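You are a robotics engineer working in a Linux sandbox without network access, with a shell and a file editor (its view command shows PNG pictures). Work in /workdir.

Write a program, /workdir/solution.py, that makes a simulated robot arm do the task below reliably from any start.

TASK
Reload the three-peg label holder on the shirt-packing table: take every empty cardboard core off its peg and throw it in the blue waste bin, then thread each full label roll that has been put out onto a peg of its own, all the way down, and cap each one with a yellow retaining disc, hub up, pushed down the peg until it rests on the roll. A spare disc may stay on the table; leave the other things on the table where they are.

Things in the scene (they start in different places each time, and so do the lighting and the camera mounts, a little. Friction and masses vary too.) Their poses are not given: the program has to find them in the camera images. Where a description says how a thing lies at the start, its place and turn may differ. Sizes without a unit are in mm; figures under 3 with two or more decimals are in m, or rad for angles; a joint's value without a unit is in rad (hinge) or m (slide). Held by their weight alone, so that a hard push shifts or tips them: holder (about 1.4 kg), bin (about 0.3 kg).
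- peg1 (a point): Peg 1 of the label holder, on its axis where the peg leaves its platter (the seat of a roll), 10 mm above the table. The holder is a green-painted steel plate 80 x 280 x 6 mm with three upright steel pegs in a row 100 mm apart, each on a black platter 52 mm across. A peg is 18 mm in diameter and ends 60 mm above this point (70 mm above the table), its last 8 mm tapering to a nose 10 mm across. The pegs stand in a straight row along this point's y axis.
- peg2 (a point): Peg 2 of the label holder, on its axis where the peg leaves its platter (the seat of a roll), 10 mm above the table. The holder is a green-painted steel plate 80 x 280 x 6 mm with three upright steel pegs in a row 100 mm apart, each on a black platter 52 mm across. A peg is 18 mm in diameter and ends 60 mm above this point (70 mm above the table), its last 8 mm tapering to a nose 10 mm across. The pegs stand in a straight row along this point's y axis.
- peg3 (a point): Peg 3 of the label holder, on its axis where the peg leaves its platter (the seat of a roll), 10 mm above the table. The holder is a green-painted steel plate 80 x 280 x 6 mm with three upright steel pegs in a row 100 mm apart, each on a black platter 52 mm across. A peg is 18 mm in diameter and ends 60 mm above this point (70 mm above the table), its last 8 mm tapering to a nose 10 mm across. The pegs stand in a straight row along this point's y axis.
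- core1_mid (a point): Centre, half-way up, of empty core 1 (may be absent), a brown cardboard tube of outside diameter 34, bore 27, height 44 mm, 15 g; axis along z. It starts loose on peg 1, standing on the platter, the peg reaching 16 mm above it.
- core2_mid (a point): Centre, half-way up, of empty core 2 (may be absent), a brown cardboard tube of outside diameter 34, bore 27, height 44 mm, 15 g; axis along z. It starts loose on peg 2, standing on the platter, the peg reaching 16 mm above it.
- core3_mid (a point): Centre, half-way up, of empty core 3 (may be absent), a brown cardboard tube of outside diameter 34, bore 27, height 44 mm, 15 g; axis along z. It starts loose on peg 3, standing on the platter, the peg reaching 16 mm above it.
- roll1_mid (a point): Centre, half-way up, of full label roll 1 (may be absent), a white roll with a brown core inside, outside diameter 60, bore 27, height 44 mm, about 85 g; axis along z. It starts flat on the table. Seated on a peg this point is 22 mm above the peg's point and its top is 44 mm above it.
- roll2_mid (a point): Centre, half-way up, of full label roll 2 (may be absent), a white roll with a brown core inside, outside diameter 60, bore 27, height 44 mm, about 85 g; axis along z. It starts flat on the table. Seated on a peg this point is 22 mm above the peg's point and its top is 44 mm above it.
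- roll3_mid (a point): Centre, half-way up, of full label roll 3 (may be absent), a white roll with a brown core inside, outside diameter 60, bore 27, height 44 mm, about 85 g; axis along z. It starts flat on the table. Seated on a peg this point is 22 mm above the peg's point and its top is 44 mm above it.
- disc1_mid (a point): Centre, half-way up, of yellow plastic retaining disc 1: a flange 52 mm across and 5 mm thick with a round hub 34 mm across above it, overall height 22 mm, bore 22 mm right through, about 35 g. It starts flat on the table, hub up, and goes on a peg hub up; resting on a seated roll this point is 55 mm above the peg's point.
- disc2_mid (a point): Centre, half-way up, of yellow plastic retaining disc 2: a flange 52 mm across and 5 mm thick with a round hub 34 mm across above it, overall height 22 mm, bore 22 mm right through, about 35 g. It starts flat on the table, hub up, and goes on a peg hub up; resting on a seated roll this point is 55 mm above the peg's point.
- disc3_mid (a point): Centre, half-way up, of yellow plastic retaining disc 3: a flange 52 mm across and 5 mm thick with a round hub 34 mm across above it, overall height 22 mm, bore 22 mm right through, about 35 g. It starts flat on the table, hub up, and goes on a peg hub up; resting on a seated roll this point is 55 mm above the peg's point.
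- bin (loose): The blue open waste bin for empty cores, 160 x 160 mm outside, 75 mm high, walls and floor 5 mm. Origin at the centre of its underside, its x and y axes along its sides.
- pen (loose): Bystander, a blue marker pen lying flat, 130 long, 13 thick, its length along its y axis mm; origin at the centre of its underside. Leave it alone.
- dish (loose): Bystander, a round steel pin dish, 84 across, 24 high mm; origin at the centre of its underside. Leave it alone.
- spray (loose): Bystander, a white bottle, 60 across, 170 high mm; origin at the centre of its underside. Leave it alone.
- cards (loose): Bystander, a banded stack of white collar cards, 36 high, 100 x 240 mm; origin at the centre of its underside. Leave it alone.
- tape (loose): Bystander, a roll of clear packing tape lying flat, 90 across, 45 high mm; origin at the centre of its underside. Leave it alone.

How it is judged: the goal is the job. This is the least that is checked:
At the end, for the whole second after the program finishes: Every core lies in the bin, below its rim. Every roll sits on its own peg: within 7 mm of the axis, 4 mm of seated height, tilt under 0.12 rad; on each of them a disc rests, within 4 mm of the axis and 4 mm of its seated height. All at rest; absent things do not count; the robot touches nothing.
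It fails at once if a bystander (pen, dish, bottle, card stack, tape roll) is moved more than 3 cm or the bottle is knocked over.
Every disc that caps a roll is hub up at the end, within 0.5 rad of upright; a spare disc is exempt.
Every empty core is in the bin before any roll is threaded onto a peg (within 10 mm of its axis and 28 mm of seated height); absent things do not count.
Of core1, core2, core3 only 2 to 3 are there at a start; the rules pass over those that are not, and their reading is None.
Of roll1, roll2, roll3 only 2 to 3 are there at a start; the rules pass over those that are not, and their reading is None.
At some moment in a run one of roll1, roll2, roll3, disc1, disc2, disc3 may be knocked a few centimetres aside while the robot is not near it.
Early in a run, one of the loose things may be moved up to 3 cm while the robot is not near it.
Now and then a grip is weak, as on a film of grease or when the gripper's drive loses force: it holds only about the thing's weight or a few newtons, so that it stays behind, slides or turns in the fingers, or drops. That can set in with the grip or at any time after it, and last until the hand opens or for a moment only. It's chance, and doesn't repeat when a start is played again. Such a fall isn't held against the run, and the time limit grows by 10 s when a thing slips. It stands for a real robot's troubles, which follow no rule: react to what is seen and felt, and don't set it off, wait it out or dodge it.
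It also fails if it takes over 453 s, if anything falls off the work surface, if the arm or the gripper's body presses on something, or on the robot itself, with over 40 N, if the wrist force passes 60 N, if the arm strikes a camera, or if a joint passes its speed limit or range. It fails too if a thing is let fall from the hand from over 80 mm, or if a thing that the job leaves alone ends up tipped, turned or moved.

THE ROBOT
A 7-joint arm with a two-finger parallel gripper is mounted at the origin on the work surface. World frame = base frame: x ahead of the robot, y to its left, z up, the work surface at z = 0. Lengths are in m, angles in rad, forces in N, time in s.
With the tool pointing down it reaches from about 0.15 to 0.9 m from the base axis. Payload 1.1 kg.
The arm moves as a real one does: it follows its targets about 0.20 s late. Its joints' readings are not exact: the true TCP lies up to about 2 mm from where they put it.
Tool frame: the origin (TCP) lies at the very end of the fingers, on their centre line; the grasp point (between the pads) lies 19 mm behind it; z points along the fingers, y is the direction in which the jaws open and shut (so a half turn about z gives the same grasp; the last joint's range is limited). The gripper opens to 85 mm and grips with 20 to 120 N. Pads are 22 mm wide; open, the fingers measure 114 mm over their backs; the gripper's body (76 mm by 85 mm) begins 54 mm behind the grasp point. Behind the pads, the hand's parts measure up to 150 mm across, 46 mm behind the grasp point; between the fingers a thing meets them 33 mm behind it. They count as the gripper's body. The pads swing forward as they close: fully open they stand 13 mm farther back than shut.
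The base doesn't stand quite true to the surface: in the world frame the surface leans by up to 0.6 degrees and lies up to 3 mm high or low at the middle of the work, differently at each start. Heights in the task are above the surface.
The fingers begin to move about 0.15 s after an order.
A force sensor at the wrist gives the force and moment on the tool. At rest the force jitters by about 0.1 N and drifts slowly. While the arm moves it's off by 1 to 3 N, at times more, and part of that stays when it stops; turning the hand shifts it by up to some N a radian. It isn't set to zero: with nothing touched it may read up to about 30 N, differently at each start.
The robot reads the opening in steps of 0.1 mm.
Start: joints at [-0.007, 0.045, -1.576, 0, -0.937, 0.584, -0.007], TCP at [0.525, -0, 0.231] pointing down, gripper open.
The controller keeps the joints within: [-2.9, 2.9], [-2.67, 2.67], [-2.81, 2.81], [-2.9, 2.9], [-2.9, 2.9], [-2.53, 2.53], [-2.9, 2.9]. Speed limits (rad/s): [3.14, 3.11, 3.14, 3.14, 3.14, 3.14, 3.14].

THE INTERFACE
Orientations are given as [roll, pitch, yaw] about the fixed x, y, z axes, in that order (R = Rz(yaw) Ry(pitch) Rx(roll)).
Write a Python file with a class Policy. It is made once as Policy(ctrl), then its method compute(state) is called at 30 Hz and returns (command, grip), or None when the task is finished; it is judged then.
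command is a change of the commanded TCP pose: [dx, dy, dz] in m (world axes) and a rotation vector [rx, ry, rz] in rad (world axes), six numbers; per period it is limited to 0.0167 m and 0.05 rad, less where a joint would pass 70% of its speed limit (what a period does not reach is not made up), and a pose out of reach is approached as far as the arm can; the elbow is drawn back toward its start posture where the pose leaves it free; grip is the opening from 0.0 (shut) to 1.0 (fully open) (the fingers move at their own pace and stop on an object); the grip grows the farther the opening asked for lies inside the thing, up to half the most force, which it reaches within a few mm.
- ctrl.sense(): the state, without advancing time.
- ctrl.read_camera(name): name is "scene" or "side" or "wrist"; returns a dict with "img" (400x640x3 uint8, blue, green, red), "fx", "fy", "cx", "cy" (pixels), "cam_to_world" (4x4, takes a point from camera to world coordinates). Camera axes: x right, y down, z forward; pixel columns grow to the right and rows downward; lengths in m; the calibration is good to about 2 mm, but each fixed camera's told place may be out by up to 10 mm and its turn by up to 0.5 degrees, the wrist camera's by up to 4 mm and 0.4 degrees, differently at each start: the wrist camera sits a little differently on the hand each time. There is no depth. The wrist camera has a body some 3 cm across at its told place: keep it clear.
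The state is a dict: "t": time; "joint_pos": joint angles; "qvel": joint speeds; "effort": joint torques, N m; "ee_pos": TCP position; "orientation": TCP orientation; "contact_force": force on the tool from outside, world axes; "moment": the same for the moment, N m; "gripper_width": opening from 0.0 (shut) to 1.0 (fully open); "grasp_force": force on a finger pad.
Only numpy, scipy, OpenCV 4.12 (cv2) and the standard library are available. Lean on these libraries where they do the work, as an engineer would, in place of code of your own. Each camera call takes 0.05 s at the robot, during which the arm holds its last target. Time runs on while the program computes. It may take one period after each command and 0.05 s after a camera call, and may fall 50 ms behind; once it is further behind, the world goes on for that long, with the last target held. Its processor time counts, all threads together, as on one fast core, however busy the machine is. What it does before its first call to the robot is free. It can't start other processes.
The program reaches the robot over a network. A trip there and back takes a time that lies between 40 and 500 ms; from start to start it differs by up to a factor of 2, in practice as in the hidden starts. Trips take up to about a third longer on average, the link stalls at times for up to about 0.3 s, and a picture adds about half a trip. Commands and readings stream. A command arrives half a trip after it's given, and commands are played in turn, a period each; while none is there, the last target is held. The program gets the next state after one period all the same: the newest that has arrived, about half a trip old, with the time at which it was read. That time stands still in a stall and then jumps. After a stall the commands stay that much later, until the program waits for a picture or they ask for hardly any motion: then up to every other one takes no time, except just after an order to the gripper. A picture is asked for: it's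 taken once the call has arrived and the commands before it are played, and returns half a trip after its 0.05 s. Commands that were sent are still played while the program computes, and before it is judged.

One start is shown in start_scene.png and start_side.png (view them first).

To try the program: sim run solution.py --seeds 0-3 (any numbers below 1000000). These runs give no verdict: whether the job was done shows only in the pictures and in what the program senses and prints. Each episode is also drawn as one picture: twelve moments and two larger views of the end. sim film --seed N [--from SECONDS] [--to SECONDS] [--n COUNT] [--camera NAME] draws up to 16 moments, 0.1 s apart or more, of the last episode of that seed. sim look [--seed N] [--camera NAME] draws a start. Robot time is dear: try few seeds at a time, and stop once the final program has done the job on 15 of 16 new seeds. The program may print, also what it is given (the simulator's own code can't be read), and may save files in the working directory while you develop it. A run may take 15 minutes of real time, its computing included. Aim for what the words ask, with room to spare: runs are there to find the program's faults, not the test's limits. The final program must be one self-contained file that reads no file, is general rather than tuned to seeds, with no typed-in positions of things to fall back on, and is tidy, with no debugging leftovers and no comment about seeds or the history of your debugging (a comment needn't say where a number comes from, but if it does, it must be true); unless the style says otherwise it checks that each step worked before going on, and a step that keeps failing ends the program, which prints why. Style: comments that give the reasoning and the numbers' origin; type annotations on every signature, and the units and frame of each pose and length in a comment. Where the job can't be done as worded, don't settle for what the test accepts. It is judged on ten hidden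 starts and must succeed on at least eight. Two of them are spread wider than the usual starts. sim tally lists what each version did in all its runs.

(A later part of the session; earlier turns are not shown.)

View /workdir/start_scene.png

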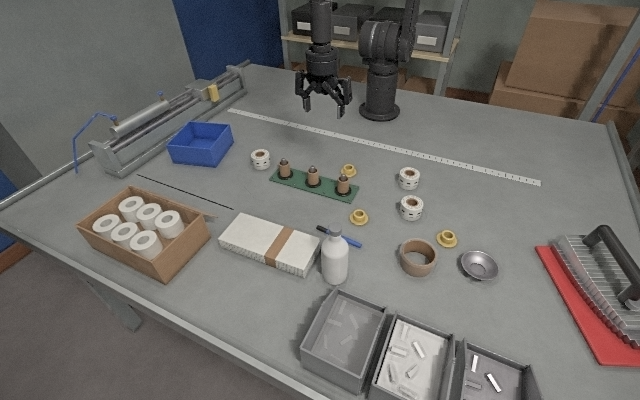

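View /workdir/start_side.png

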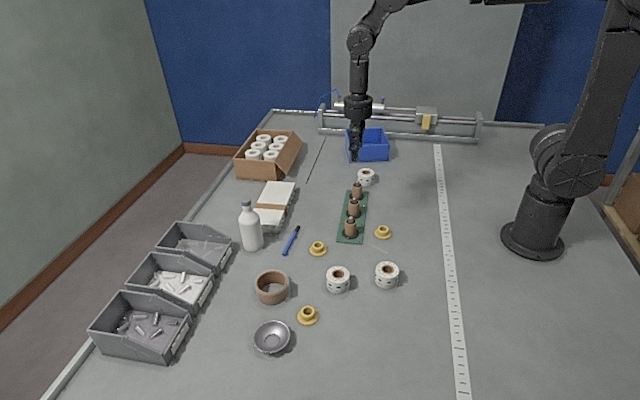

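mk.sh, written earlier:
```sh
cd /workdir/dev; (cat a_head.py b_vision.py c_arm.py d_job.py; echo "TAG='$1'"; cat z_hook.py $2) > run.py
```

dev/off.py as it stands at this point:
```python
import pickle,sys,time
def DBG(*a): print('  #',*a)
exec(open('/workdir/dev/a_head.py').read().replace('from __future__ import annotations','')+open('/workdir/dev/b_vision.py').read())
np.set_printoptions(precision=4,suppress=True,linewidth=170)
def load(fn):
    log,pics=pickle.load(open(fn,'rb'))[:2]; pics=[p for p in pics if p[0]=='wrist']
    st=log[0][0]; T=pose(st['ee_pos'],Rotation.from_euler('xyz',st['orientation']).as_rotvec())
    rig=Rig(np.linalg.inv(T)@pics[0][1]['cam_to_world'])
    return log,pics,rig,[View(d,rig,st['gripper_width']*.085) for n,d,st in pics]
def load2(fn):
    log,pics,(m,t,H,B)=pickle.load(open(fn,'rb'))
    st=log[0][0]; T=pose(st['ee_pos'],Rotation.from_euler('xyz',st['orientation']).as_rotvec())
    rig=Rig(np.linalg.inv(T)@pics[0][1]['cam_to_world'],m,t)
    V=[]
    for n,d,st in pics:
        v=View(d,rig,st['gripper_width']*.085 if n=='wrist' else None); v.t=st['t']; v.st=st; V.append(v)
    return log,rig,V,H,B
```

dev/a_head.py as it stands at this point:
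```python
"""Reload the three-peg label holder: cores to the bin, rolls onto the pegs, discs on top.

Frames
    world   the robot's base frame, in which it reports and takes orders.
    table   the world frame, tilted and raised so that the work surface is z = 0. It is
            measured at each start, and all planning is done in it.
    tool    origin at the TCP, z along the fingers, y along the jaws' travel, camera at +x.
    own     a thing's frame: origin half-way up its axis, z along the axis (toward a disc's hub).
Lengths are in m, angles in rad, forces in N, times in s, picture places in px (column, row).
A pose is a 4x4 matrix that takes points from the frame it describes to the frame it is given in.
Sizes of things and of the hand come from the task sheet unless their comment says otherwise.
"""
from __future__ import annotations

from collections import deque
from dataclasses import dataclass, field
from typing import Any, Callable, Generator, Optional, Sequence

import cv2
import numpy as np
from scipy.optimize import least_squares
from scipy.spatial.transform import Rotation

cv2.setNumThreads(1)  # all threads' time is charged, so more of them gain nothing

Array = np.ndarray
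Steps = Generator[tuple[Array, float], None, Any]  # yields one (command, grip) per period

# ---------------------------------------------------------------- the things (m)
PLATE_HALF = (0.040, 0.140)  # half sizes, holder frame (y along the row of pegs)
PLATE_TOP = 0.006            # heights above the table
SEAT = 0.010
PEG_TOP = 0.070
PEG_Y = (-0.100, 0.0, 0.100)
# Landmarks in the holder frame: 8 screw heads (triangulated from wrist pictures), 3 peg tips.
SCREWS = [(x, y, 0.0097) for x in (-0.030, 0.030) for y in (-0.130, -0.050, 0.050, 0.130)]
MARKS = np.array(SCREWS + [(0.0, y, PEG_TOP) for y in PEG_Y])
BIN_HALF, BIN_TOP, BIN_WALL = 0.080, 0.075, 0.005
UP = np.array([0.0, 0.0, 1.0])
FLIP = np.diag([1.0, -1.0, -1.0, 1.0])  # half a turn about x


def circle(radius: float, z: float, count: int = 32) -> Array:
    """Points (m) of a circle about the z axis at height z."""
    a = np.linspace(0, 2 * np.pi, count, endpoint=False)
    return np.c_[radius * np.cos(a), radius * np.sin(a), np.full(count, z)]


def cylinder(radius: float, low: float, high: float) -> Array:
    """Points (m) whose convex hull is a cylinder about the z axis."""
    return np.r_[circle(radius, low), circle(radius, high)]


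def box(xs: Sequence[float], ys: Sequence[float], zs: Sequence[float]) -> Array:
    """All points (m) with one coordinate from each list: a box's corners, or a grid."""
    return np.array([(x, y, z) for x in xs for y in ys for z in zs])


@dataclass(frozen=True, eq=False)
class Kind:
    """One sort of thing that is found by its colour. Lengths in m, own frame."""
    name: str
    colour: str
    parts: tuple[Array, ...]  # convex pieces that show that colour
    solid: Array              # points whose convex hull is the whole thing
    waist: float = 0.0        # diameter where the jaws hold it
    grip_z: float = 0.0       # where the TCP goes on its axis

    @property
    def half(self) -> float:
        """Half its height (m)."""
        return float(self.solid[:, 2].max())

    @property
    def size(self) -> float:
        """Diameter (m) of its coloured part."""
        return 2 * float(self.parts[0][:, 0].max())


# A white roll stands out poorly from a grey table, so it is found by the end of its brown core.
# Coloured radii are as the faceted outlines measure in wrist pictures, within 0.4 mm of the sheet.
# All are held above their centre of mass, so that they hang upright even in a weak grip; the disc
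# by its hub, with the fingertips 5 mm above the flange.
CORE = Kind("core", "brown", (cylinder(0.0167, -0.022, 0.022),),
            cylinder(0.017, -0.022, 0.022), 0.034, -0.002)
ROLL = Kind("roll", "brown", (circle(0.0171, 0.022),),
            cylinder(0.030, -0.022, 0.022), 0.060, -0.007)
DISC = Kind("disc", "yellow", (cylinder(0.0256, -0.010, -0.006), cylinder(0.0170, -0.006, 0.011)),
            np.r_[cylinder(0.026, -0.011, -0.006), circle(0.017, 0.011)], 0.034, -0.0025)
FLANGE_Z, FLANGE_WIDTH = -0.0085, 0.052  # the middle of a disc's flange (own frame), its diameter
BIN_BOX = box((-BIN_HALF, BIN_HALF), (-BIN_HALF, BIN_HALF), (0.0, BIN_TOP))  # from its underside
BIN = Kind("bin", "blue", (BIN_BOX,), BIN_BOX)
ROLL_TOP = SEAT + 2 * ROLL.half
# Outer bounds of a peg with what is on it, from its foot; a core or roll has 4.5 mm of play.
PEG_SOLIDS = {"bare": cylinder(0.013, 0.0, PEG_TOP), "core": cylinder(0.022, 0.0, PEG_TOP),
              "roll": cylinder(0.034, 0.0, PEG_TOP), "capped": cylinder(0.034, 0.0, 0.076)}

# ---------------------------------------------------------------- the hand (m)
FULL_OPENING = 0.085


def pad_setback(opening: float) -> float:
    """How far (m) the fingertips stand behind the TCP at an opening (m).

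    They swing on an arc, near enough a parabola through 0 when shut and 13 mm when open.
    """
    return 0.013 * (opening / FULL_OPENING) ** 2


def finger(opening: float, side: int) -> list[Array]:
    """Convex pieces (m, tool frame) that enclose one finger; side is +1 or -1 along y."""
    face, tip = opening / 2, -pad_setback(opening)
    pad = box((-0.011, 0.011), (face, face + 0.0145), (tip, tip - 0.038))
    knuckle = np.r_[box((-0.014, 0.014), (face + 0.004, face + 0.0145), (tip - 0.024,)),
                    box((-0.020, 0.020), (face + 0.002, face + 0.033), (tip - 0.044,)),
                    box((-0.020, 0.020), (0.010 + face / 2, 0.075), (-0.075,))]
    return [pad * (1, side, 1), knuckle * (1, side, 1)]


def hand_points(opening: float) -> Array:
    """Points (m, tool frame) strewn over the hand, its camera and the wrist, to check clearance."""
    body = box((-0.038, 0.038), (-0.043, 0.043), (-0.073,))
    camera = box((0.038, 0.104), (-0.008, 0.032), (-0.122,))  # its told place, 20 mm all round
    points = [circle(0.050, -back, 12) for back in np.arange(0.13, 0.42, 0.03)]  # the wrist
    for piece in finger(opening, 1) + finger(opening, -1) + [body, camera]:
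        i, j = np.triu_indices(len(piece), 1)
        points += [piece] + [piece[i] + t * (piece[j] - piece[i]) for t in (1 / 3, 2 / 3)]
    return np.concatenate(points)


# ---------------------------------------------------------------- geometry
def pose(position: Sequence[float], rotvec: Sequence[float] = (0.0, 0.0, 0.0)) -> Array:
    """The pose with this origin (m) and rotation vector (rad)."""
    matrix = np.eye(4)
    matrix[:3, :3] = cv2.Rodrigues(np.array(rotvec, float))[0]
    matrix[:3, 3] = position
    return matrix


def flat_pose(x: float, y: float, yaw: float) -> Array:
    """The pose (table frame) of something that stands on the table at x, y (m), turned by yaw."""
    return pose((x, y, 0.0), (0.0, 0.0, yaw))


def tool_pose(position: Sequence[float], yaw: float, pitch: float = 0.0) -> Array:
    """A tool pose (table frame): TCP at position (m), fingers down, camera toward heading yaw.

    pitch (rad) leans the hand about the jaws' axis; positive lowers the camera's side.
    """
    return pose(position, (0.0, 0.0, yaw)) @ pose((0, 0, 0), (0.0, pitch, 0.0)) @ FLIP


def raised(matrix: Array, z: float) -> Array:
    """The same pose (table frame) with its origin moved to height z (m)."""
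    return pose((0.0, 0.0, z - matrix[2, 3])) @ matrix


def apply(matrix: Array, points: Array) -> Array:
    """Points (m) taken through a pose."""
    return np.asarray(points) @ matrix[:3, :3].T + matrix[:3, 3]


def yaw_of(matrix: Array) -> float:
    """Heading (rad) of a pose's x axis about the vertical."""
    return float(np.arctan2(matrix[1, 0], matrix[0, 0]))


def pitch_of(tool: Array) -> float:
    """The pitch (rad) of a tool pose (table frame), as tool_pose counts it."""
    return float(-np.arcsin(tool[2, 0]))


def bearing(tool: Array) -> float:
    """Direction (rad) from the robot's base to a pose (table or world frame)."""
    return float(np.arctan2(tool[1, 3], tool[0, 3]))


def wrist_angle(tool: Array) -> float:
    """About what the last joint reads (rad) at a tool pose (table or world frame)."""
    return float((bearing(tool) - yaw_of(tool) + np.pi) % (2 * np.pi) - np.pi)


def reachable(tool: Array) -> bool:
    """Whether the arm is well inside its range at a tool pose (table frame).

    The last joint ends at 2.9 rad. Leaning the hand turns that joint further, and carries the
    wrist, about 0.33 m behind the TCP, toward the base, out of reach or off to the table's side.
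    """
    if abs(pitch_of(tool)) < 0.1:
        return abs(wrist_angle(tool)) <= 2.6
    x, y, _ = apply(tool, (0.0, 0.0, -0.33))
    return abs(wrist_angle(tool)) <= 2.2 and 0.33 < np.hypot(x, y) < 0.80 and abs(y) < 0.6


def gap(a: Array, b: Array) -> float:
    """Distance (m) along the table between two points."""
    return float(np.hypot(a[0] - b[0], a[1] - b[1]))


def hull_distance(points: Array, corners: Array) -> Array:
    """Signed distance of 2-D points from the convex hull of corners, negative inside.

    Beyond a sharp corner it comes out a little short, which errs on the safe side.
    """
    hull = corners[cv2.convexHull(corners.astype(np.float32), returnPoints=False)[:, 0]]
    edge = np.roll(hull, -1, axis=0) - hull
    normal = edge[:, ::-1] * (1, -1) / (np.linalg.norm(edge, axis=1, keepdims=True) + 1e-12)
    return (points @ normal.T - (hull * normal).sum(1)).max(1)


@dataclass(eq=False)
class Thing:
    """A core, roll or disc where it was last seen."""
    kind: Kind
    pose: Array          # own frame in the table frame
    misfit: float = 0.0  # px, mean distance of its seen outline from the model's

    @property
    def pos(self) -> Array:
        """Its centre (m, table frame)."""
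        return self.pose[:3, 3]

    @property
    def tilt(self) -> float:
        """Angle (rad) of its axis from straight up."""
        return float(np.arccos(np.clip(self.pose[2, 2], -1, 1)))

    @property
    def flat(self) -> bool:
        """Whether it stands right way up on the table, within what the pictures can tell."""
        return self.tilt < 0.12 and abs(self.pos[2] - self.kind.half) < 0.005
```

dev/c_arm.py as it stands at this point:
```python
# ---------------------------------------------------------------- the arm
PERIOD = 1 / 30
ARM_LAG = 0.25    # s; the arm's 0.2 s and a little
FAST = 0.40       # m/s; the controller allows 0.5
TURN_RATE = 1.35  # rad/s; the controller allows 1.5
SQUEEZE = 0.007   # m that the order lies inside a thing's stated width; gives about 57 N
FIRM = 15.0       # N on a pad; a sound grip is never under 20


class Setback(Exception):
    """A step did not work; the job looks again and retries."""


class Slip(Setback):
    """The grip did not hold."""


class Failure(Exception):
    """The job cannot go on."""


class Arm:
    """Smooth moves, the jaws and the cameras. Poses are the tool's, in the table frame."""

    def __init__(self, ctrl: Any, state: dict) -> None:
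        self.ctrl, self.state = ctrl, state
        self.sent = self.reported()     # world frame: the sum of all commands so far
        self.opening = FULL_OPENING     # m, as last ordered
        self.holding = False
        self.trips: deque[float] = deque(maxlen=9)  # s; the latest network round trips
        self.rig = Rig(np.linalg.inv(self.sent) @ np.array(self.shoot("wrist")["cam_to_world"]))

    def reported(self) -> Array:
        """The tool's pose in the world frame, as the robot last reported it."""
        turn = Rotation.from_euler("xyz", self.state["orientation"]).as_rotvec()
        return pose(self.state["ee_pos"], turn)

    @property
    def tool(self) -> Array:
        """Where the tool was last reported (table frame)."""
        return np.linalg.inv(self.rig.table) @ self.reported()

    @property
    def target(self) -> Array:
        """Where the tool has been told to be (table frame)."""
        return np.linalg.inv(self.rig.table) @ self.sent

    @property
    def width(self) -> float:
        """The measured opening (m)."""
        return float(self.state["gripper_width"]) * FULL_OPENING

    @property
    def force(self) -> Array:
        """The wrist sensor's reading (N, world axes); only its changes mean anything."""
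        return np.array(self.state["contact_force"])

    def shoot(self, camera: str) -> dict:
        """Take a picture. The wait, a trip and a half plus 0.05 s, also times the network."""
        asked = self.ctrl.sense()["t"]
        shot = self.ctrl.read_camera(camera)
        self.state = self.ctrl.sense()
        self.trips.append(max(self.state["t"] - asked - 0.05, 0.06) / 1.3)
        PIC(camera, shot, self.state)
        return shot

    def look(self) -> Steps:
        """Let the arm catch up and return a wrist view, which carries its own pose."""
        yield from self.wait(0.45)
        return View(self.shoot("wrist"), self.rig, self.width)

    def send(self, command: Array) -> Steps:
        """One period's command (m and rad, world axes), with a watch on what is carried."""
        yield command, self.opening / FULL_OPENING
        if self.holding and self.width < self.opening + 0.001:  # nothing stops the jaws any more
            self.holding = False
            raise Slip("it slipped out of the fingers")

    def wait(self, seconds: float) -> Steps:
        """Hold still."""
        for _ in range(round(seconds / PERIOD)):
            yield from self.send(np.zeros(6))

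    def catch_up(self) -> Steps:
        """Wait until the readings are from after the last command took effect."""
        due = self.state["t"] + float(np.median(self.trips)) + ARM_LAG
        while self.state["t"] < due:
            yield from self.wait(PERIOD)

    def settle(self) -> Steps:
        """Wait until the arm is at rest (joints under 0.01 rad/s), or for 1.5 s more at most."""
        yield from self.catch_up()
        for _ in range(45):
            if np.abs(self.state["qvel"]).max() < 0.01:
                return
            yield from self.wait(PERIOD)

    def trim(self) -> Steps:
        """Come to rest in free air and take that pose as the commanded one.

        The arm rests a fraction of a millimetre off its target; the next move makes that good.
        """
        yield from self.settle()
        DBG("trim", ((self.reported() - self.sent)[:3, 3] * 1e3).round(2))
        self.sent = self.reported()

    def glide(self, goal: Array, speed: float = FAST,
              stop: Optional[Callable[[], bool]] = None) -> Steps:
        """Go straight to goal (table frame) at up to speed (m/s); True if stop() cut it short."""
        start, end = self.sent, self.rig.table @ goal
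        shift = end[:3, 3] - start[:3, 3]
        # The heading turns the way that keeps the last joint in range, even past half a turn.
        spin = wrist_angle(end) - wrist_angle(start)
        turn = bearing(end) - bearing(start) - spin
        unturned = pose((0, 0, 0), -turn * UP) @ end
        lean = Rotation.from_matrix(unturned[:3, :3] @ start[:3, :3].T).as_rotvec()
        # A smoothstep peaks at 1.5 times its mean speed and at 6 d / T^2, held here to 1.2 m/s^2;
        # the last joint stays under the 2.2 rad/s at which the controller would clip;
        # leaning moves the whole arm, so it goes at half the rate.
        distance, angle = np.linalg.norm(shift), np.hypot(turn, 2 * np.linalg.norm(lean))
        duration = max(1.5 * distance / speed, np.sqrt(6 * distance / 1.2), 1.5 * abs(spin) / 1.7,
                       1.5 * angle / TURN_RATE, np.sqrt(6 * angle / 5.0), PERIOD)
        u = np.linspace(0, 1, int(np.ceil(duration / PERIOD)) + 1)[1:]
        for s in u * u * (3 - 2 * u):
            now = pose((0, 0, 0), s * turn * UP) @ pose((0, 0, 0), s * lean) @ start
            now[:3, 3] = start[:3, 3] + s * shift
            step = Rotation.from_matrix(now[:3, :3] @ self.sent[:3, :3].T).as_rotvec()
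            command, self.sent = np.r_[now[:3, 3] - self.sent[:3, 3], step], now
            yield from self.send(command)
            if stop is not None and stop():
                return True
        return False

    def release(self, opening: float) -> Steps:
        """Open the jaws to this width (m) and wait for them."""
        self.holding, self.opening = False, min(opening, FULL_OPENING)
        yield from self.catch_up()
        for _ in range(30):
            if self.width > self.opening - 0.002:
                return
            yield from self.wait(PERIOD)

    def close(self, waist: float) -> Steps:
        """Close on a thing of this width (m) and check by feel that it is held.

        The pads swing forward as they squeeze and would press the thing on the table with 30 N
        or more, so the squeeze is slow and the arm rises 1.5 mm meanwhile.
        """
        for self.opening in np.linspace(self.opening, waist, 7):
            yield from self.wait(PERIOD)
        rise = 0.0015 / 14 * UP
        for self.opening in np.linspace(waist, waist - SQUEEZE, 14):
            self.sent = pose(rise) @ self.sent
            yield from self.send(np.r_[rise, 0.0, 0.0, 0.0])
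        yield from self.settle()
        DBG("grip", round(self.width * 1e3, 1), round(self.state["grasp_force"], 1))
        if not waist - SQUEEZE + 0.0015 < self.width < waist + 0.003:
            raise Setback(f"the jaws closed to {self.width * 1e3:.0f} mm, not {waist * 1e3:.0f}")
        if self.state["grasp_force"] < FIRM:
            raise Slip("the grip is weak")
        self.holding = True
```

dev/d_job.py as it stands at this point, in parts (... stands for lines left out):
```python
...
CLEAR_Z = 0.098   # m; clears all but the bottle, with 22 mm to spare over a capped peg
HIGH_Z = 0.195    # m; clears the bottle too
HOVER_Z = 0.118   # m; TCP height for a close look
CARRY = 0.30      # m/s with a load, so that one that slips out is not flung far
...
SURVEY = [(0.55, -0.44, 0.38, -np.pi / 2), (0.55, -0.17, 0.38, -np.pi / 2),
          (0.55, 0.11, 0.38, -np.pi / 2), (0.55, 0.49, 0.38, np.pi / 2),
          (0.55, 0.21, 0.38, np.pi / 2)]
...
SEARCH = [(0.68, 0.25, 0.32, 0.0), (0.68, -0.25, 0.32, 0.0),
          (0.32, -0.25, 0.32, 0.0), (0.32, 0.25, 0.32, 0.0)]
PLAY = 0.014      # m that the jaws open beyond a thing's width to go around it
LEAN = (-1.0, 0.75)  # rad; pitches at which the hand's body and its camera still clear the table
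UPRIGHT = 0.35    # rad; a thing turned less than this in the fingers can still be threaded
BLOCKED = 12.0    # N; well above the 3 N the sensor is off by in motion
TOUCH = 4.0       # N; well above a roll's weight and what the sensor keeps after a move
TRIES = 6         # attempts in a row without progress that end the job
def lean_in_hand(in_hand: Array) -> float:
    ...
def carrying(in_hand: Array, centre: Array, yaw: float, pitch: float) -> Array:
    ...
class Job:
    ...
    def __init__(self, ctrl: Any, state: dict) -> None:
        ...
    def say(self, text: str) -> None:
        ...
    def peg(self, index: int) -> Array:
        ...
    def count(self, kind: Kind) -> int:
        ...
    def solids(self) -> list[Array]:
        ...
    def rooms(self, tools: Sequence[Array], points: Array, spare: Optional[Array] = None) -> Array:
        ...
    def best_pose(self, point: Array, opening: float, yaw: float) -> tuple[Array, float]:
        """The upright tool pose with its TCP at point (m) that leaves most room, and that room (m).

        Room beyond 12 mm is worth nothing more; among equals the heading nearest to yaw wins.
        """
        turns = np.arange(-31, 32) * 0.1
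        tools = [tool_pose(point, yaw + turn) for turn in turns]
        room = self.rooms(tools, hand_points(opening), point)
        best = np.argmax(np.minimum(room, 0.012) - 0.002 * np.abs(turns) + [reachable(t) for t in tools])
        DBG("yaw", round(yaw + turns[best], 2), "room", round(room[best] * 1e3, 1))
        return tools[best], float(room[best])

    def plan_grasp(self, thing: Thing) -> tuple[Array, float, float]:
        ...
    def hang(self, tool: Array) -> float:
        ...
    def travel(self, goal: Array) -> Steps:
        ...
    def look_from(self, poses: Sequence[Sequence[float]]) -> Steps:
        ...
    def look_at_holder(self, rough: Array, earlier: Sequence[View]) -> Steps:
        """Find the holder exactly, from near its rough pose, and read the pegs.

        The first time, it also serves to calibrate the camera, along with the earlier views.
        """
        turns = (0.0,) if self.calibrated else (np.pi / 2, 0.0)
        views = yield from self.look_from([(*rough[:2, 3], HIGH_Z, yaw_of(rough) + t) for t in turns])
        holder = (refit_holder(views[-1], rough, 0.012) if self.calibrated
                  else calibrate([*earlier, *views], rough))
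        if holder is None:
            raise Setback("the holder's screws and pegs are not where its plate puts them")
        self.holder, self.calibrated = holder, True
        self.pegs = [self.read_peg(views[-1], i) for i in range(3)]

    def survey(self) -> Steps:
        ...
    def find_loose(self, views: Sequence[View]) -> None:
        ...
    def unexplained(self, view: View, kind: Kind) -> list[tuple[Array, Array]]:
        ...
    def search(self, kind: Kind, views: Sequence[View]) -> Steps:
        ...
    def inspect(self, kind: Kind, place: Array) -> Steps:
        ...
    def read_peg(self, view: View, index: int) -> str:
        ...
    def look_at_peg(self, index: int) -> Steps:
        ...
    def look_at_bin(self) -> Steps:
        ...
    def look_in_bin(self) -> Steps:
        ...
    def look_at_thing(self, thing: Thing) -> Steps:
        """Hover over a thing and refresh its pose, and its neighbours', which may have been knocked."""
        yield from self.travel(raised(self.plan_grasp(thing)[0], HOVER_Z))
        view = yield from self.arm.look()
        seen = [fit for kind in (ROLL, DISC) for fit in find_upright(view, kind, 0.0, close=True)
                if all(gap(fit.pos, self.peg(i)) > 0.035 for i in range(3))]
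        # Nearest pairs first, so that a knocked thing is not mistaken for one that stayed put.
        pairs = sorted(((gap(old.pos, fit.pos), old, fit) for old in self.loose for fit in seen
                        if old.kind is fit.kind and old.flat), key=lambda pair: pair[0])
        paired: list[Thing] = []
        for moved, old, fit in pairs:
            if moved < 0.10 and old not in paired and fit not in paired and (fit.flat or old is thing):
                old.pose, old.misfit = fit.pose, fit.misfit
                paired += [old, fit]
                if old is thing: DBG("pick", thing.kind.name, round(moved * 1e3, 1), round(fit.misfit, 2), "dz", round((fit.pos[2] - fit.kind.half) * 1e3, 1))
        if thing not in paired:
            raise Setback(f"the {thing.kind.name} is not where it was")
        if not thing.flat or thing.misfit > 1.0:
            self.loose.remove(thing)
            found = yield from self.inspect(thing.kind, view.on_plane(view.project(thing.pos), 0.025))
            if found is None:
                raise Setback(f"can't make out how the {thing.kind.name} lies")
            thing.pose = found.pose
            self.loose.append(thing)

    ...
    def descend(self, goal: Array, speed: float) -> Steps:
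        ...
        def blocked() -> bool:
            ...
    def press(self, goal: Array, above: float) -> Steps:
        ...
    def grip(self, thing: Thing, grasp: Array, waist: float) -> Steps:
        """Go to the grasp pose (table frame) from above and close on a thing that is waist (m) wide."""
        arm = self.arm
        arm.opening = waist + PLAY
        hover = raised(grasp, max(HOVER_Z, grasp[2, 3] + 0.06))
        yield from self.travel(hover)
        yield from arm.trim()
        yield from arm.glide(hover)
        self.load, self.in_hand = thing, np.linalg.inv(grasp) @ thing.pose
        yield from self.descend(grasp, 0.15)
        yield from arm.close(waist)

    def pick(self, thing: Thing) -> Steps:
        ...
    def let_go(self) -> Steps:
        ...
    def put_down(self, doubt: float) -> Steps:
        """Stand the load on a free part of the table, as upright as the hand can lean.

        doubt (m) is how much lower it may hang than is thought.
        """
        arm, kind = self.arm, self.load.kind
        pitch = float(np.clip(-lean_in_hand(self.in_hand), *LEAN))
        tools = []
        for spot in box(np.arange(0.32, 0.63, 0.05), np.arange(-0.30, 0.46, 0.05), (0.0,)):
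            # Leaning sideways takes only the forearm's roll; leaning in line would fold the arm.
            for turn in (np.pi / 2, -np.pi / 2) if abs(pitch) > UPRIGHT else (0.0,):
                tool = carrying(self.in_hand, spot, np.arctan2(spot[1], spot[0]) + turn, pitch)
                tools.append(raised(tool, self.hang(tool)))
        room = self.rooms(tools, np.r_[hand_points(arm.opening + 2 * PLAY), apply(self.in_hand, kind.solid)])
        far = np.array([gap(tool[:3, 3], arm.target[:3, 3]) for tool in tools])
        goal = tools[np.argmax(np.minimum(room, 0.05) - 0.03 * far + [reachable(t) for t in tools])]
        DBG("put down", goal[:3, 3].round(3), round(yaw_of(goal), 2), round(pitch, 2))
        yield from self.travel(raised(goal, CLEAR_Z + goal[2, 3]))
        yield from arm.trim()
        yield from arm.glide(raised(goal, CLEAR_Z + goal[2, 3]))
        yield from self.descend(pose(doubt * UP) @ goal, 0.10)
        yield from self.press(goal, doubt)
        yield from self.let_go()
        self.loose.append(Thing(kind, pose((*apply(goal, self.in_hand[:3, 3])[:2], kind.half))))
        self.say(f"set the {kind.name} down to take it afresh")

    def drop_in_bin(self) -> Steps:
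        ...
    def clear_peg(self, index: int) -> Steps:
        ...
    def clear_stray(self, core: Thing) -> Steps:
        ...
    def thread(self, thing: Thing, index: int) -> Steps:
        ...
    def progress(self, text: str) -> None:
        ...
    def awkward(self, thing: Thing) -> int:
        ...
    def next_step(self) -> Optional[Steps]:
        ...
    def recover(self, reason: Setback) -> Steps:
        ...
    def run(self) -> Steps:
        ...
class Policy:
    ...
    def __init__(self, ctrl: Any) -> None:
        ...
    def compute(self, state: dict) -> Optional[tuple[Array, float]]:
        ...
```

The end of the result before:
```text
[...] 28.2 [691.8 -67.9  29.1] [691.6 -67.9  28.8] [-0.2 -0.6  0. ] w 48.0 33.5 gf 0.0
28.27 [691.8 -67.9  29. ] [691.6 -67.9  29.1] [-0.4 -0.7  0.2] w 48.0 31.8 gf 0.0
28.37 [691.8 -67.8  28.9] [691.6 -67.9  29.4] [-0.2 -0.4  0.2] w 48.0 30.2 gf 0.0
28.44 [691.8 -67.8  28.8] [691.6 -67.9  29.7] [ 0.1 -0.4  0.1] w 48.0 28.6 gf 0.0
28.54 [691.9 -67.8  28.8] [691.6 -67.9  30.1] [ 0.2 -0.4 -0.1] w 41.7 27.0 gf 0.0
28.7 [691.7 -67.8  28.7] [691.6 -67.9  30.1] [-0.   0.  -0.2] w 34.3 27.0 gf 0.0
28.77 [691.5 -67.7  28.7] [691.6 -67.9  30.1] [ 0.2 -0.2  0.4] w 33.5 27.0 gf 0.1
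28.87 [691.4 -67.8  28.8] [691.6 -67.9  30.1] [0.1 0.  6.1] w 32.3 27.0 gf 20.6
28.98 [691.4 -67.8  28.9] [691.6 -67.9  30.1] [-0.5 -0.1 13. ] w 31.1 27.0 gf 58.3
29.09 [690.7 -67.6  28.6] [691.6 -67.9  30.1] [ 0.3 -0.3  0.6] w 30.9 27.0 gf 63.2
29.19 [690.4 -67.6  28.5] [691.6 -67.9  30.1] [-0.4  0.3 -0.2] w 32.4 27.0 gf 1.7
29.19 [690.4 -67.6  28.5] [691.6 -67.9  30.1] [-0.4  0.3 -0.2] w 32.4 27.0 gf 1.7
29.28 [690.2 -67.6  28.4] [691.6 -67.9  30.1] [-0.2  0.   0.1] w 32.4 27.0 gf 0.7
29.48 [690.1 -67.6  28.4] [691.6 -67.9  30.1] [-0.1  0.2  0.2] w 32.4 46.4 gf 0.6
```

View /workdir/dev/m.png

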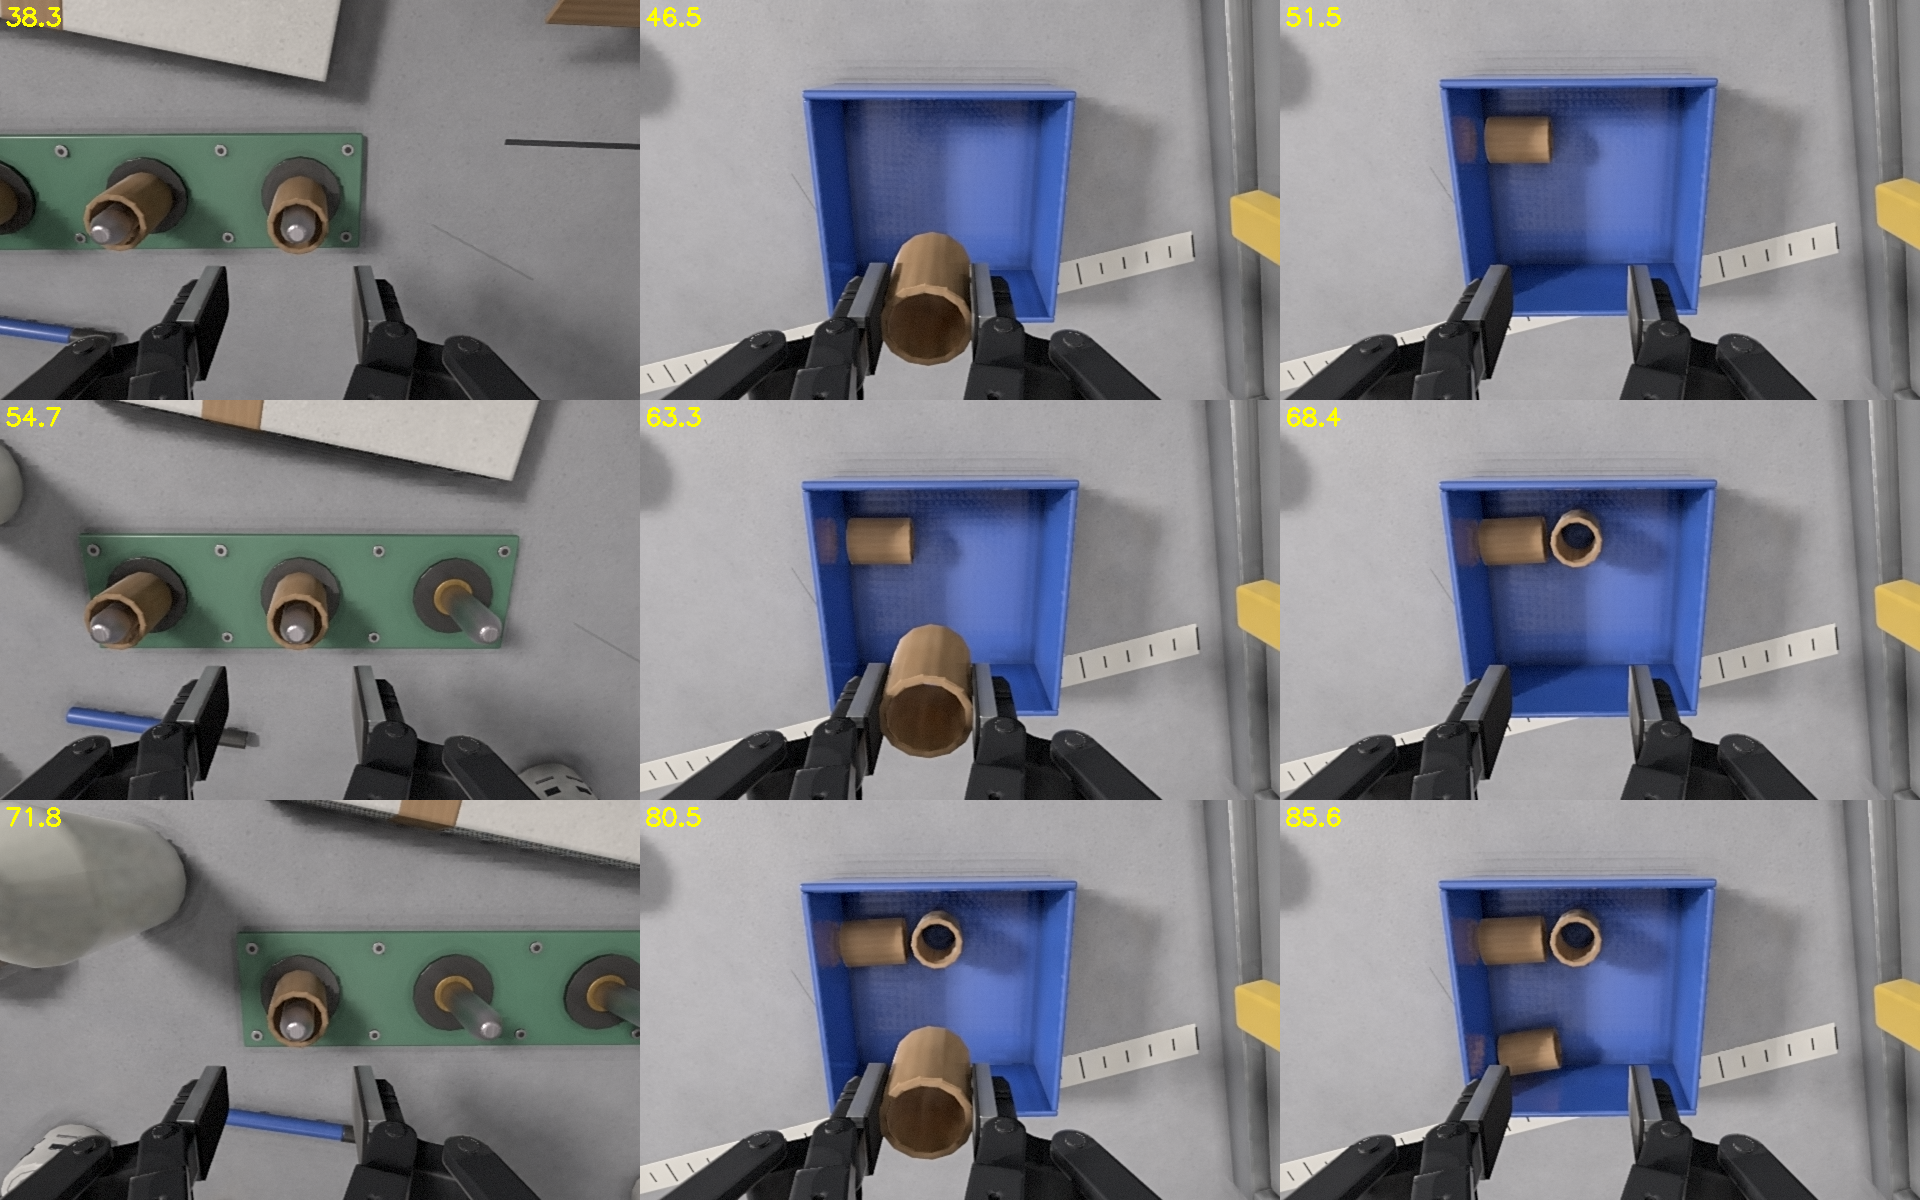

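```bash
cd /workdir; python3 - <<'E'
s=open('dev/a_head.py').read()
s=s.replace("circle(0.0171, 0.022)","circle(0.017, 0.022)").replace("cylinder(0.0256, -0.010, -0.006), cylinder(0.0170","cylinder(0.0254, -0.010, -0.006), cylinder(0.0168").replace("within 0.4 mm of the sheet","within 1 mm of the sheet")
s=s.replace("abs(self.pos[2] - self.kind.half) < 0.005","self.pos[2] - self.kind.half < 0.005")
open('dev/a_head.py','w').write(s)

s=open('dev/c_arm.py').read()
a=s.index('    def trim'); b=s.index('    def glide')
s=s[:a]+'''    def trim(self) -> Steps:
        """Come to rest in free air and take that pose as the commanded one."""
        yield from self.settle()
        DBG("trim", ((self.reported() - self.sent)[:3, 3] * 1e3).round(2))
        self.sent = self.reported()

    def arrive(self) -> Steps:
        """Wait until the arm is at its target, and make up what the controller has clipped.

        Errors under 2.5 mm are left alone: they are stiction, which the next move shakes out.
        """
        goal = self.target
        for _ in range(3):
            for _ in range(45):
                off = np.abs(self.reported() - self.sent)
                if off[:3, 3].max() < 0.0025 and off[:3, :3].max() < 0.01:
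                    return
                yield from self.wait(PERIOD)
            yield from self.trim()
            yield from self.glide(goal)
        raise Setback("the arm can't get there")

'''+s[b:]
a=s.index('        The pads swing forward as they squeeze'); b=s.index('        DBG("grip"')
s=s[:a]+'''        The pads swing forward as they squeeze, which would press the thing on the table with up
        to 40 N. So it is only nipped at first, and squeezed once it is lifted 5 mm.
        """
        for opening in np.linspace(self.opening, waist - NIP, 8):
            self.opening = float(opening)
            yield from self.wait(PERIOD)
        yield from self.wait(0.35)
        yield from self.glide(pose(0.005 * UP) @ self.target)
        yield from self.wait(0.2)
        self.opening = waist - SQUEEZE
        yield from self.wait(0.1)
        yield from self.catch_up()
'''+s[b:]
s=s.replace("FIRM = ","NIP = 0.003       # m, likewise, for a light grip; the faceted things are up to 1.6 mm narrower\nFIRM = ")
open('dev/c_arm.py','w').write(s)

s=open('dev/d_job.py').read()
s=s.replace('''        yield from arm.trim()
        yield from arm.glide(hover)
''','''        yield from arm.arrive()
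''').replace('''        yield from arm.trim()
        yield from arm.glide(raised(goal, CLEAR_Z + goal[2, 3]))
''','''        yield from arm.arrive()
''').replace('''        yield from arm.trim()
        yield from arm.glide(pose((to_tip + 0.015) * UP) @ seated)
''','''        yield from arm.arrive()
        yield from arm.glide(pose((to_tip + 0.015) * UP) @ seated)
''').replace('''        holder = (refit_holder(views[-1], rough, 0.012)''','''        if not self.calibrated:  # the start pose sags half a millimetre from its target
            yield from self.arm.trim()
        holder = (refit_holder(views[-1], rough, 0.012)''')
s=s.replace('''                old.pose, old.misfit = fit.pose, fit.misfit
''','''                # Its size and the table frame tell its height about equally well, so split them.
                z = fit.kind.half + np.clip((fit.pos[2] - fit.kind.half) / 2, -0.002, 0.002)
                old.pose = pose(view.on_plane(view.project(fit.pos), z)) if fit.flat else fit.pose
                old.misfit = fit.misfit
''')
s=s.replace('''        DBG("yaw", round(yaw + turns[best], 2), "room", round(room[best] * 1e3, 1))
''','''        if room[best] < 0.011: DBG("yaw", round(yaw + turns[best], 2), "room", round(room[best] * 1e3, 1))
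''')
open('dev/d_job.py','w').write(s)
E
cat > dev/h_odd.py <<'E'

_lean=lean_in_hand
def forced_put(s,lean):
    global lean_in_hand
    lean_in_hand=lambda m:lean
    g=s.put_down(0.008); first=next(g); lean_in_hand=_lean
    yield first
    yield from g
def tip(s,t):
    yield from s.look_at_thing(t)
    tools=[tool_pose(t.pos+(0.003 if t.kind is DISC else -0.004)*UP,y,0.6) for y in np.arange(-2,2,.2)]
    room=s.rooms(tools,hand_points(t.kind.waist+PLAY),t.pos)
    g=tools[np.argmax(np.minimum(room,.03)+[reachable(x) for x in tools])]
    yield from s.grip(t,g,t.kind.waist); s.loose.remove(t)
    yield from forced_put(s,1.0); s.mishap=s.arm.tool[:3,3]
def right(s,kind,near):
    for k in range(4):
        t=min((t for t in s.loose if t.kind is kind),key=lambda t:gap(t.pos,near))
        if t.flat:
            s.arm.opening=kind.waist+PLAY
            try: yield from s.look_at_thing(t)
            except Setback as e:
                s.say(str(e)); yield from s.survey(); continue
        if t.flat: s.say('FLAT'); return
        yield from s.pick(t); yield from s.put_down(.008); near=s.loose[-1].pos
        print(s.arm.state['joint_pos'].round(2))
def run(s):
    yield from s.survey()
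    kind=ROLL if MODE=='roll' else DISC
    t=max((t for t in s.loose if t.kind is kind),key=lambda t:s.plan_grasp(t)[2]); s.arm.opening=kind.waist+PLAY
    yield from tip(s,t)
    if MODE=='invert':
        t=s.loose.pop(); t=yield from s.inspect(DISC,t.pos); s.loose.append(t)
        h=np.arctan2(t.pose[1,2],t.pose[0,2])+np.pi
        yield from s.grip(t,tool_pose(apply(t.pose,FLANGE_Z*UP)-.007*UP,h),FLANGE_WIDTH); s.loose.remove(t)
        yield from forced_put(s,1.0); s.mishap=s.arm.tool[:3,3]
    s.say('MISCHIEF DONE'); s.load=None
    yield from s.survey()
    yield from right(s,kind,s.mishap)
Job.run=run
E
for m in roll lean invert; do sh dev/mk.sh c$m h_odd.py; (cat dev/run.py; echo "MODE='$m'") > dev/run_$m.py; done
(sim run dev/run_roll.py --seeds 20 > dev/c1.txt & sim run dev/run_lean.py --seeds 21 > dev/c2.txt & sim run dev/run_invert.py --seeds 22 > dev/c3.txt; wait); cat dev/c[123].txt | grep -v 'brown'
```

```text
seed 20: ran (97.1 s, 2.61 s of it while the program computed)
  peaks (forces smoothed over 0.04 s; joint_speed as a share of its limit): {'wrist_N': 35.86, 'joint_speed': 0.67}
  printed:
             # trim [ 0.36 -0.49  0.61]
             # calib 44 43 [ -1.28   0.42   0.72   3.24   1.48   6.77  -0.09  -4.05 -16.58   1.17
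      -0.57  12.63] 0.31
             # bin 2 [ 0.4621 -0.363 ] 0.397 2.18
             # bottle [0.745 0.2   0.   ] 2.0568304 1.3652227 [0.79 0.16 0.  ]
      20.3 s  pegs: core, core, core; on the table: roll, roll, disc, disc, disc
             # [('roll', [536.0, -61.0, 22.0], 0.08), ('roll', [474.0, 54.0, 22.0], 0.09), ('disc', [619.0, 352.0, 11.0], 0.15), ('disc', [407.0, 308.0, 11.0], 0.18), ('disc', [436.0, 214.0, 11.0], 0.19)]
             # pick roll 1.9 0.17 dz 1.6
             # grip 56.4 63.1
             # put down [ 0.371 -0.046  0.031] 1.44 -1.0
             # trim [0.53 0.42 0.  ]
             # press 6.5 [0.6 0.3 0.1]
             # press 5.0 [-0.7 -1.4  5.9]
      44.6 s  set the roll down to take it afresh
      44.6 s  MISCHIEF DONE
             # refit 10 [1.21 0.19 1.14] 0.29
             # bin 2 [ 0.4623 -0.363 ] 0.396 1.09
             # bottle [0.75 0.2  0.  ] 2.056262 1.285111 [0.785 0.155 0.   ]
             # anyway roll 2 [2.6, 2.58, 0.2, 0.2, 0.2] [373.8 -52.7  33.8] [0.17 0.99 0.  ]
      70.9 s  found a roll tilted by 90 degrees
      70.9 s  pegs: core, core, core; on the table: roll, disc, disc, disc, roll
             # [('roll', [474.0, 54.0, 22.0], 0.07), ('disc', [619.0, 351.0, 11.0], 0.15), ('disc', [407.0, 308.0, 11.0], 0.18), ('disc', [435.0, 216.0, 11.0], 0.19), ('roll', [374.0, -53.0, 34.0], 0.2)]
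             # odd grasp 1.4 0.5 room 36.5
             # grip 57.8 64.0
             # put down [ 0.318 -0.06   0.018] -1.73 -1.0
             # trim [ 0.29  0.04 -0.24]
             # press 6.5 [0.2 0.2 1.6]
             # press 5.0 [-0.4  3.3  8.9]
      91.6 s  set the roll down to take it afresh
    [ 0.65  0.35 -2.09 -0.63 -0.98  0.56  2.69]
             # pick roll 2.6 0.19 dz 3.2
      95.6 s  FLAT
    /workdir/dev/log/croll_82608.pkl wall 156 in pictures 21 23 trip 0.31415384615384423
seed 20 drawn, picture: /workdir/pics/film_12_20.png
1 run
seed 21: ran (35.16 s, 1.46 s of it while the program computed)
  peaks (forces smoothed over 0.04 s; joint_speed as a share of its limit): {'wrist_N': 4.71, 'joint_speed': 0.4}
  printed:
             # trim [ 0.43 -0.03  0.72]
             # calib 42 40 [-0.07  0.89  0.51 -1.69 -5.21  5.08 -0.14 -5.58 18.83  0.3  -0.18 -1.7 ] 0.29
             # bin 2 [ 0.3868 -0.3592] 1.263 0.95
             # bottle [0.78 0.16 0.  ] 1.9539148 1.6645067 [0.54 0.23 0.  ]
      23.2 s  pegs: core, core, core; on the table: roll, roll, disc, disc, disc
             # [('roll', [359.0, 270.0, 22.0], 0.08), ('roll', [480.0, 242.0, 22.0], 0.09), ('disc', [539.0, -233.0, 11.0], 0.13), ('disc', [492.0, 82.0, 11.0], 0.16), ('disc', [432.0, 16.0, 11.0], 0.17)]
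             # pick disc 1.3 0.31 dz 1.2
             # grip 32.2 6.1
      33.4 s  giving up: the grip is weak
    /workdir/dev/log/clean_04061.pkl wall 62 in pictures 15 11 trip 0.5384615384615384
seed 21 drawn, picture: /workdir/pics/film_10_21.png
1 run
seed 22: ran (168.7 s, 4.17 s of it while the program computed)
  peaks (forces smoothed over 0.04 s; joint_speed as a share of its limit): {'wrist_N': 13.65, 'joint_speed': 0.62}
  printed:
             # trim [ 0.16 -0.45  0.68]
             # calib 49 49 [-0.71 -1.29 -2.97 -4.29 -2.73  8.16 -1.95 -7.9  12.74 -0.08 -0.09 -7.55] 0.22
             # bin 2 [ 0.4268 -0.3666] 0.277 3.92
             # bottle [0.765 0.22  0.   ] 2.5624175 1.6681753 [0.515 0.17  0.   ]
      22.3 s  pegs: core, bare, core; on the table: roll, disc, disc, disc, roll
             # [('roll', [516.0, 172.0, 22.0], 0.07), ('disc', [372.0, -205.0, 11.0], 0.15), ('disc', [647.0, 246.0, 11.0], 0.15), ('disc', [408.0, 294.0, 11.0], 0.23), ('roll', [418.0, 88.0, 22.0], 0.26)]
             # pick disc 0.7 0.3 dz 3.3
             # grip 30.2 59.3
             # put down [0.418 0.302 0.026] -0.95 -1.0
             # press 6.5 [-0.2  0.1  0.2]
             # press 5.0 [-0.4  0.6  0. ]
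             # press 3.5 [-0.1  0.2  0.4]
             # press 2.0 [-0.3  0.2  0.9]
             # press 0.5 [-0.9  1.5  6. ]
      45.1 s  set the disc down to take it afresh
             # anyway disc 3 [2.53, 0.28, 0.27, 0.28, 0.28, 0.28, 0.28, 0.28] [416.9 305.   22.4] [-0.74  0.43 -0.52]
      53.9 s  found a disc tilted by 121 degrees
             # grip 47.5 61.6
             # put down [0.424 0.295 0.016] -0.95 -1.0
             # press 6.5 [-0.1  0.2  2. ]
             # press 5.0 [-1.8  1.6  9.5]
      68.8 s  set the disc down to take it afresh
      68.8 s  MISCHIEF DONE
             # refit 9 [ 0.04 -0.71 -0.13] 0.14
             # bin 2 [ 0.4205 -0.3677] 0.272 0.29
             # bottle [0.765 0.22  0.   ] 2.5809917 1.6881158 [0.515 0.175 0.   ]
             # anyway disc 3 [0.38, 0.29, 0.29, 0.29, 0.29, 0.29, 0.29, 0.29] [422.9 297.9  14.7] [-0.01 -0.01 -1.  ]
      96.9 s  found a disc tilted by 179 degrees
      96.9 s  pegs: core, bare, core; on the table: roll, disc, disc, roll, disc
             # [('roll', [516.0, 172.0, 22.0], 0.1), ('disc', [647.0, 246.0, 11.0], 0.14), ('disc', [372.0, -204.0, 11.0], 0.18), ('roll', [419.0, 87.0, 22.0], 0.24), ('disc', [423.0, 298.0, 15.0], 0.29)]
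             # odd grasp 2.45 0.75 room 100.0
             # grip 47.6 61.6
             # put down [0.418 0.302 0.022] -0.95 -1.0
             # press 6.5 [-0.   0.3 -0.5]
             # press 5.0 [ 0.   0.4 -0.4]
             # press 3.5 [-0.4  0.1 -0.1]
             # press 2.0 [-0.2  0.1 -0.3]
             # press 0.5 [0.  1.3 5. ]
     118.4 s  set the disc down to take it afresh
    [ 1.2   0.66 -1.65 -0.78 -0.91  0.64  2.46]
             # pick disc 47.9 0.2 dz 22.9
             # anyway disc 3 [0.38, 0.31, 0.31, 0.3, 0.31, 0.31, 0.3, 0.3] [448.  261.3  14.7] [-0.01 -0.   -1.  ]
     128.6 s  found a disc tilted by 179 degrees
             # odd grasp 2.39 0.75 room 100.0
             # grip 47.4 61.5
             # put down [0.419 0.252 0.022] -1.03 -1.0
             # press 6.5 [-0.3  0.1  0.6]
             # press 5.0 [-0.3  0.3  0.2]
             # press 3.5 [-0.2  0.4  0.2]
             # press 2.0 [-0.2  0.2  0.8]
             # press 0.5 [-0.4  1.7  6.8]
     150.0 s  set the disc down to take it afresh
    [ 1.14  0.62 -1.71 -0.76 -0.92  0.62  2.49]
             # pick disc 45.1 0.24 dz 23.3
             # anyway disc 3 [0.38, 0.3, 0.3, 0.3, 0.3, 0.3, 0.3, 0.3] [463.2 239.4  14.7] [-0.02 -0.   -1.  ]
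     160.1 s  found a disc tilted by 179 degrees
             # odd grasp 2.2 0.75 room 100.0
             # grip 46.0 52.5
     167.0 s  giving up: the jaws closed to 46 mm, not 52
    /workdir/dev/log/cinvert_57460.pkl wall 281 in pictures 38 33 trip 0.4807692307692285
seed 22 drawn, picture: /workdir/pics/film_11_22.png
1 run
```

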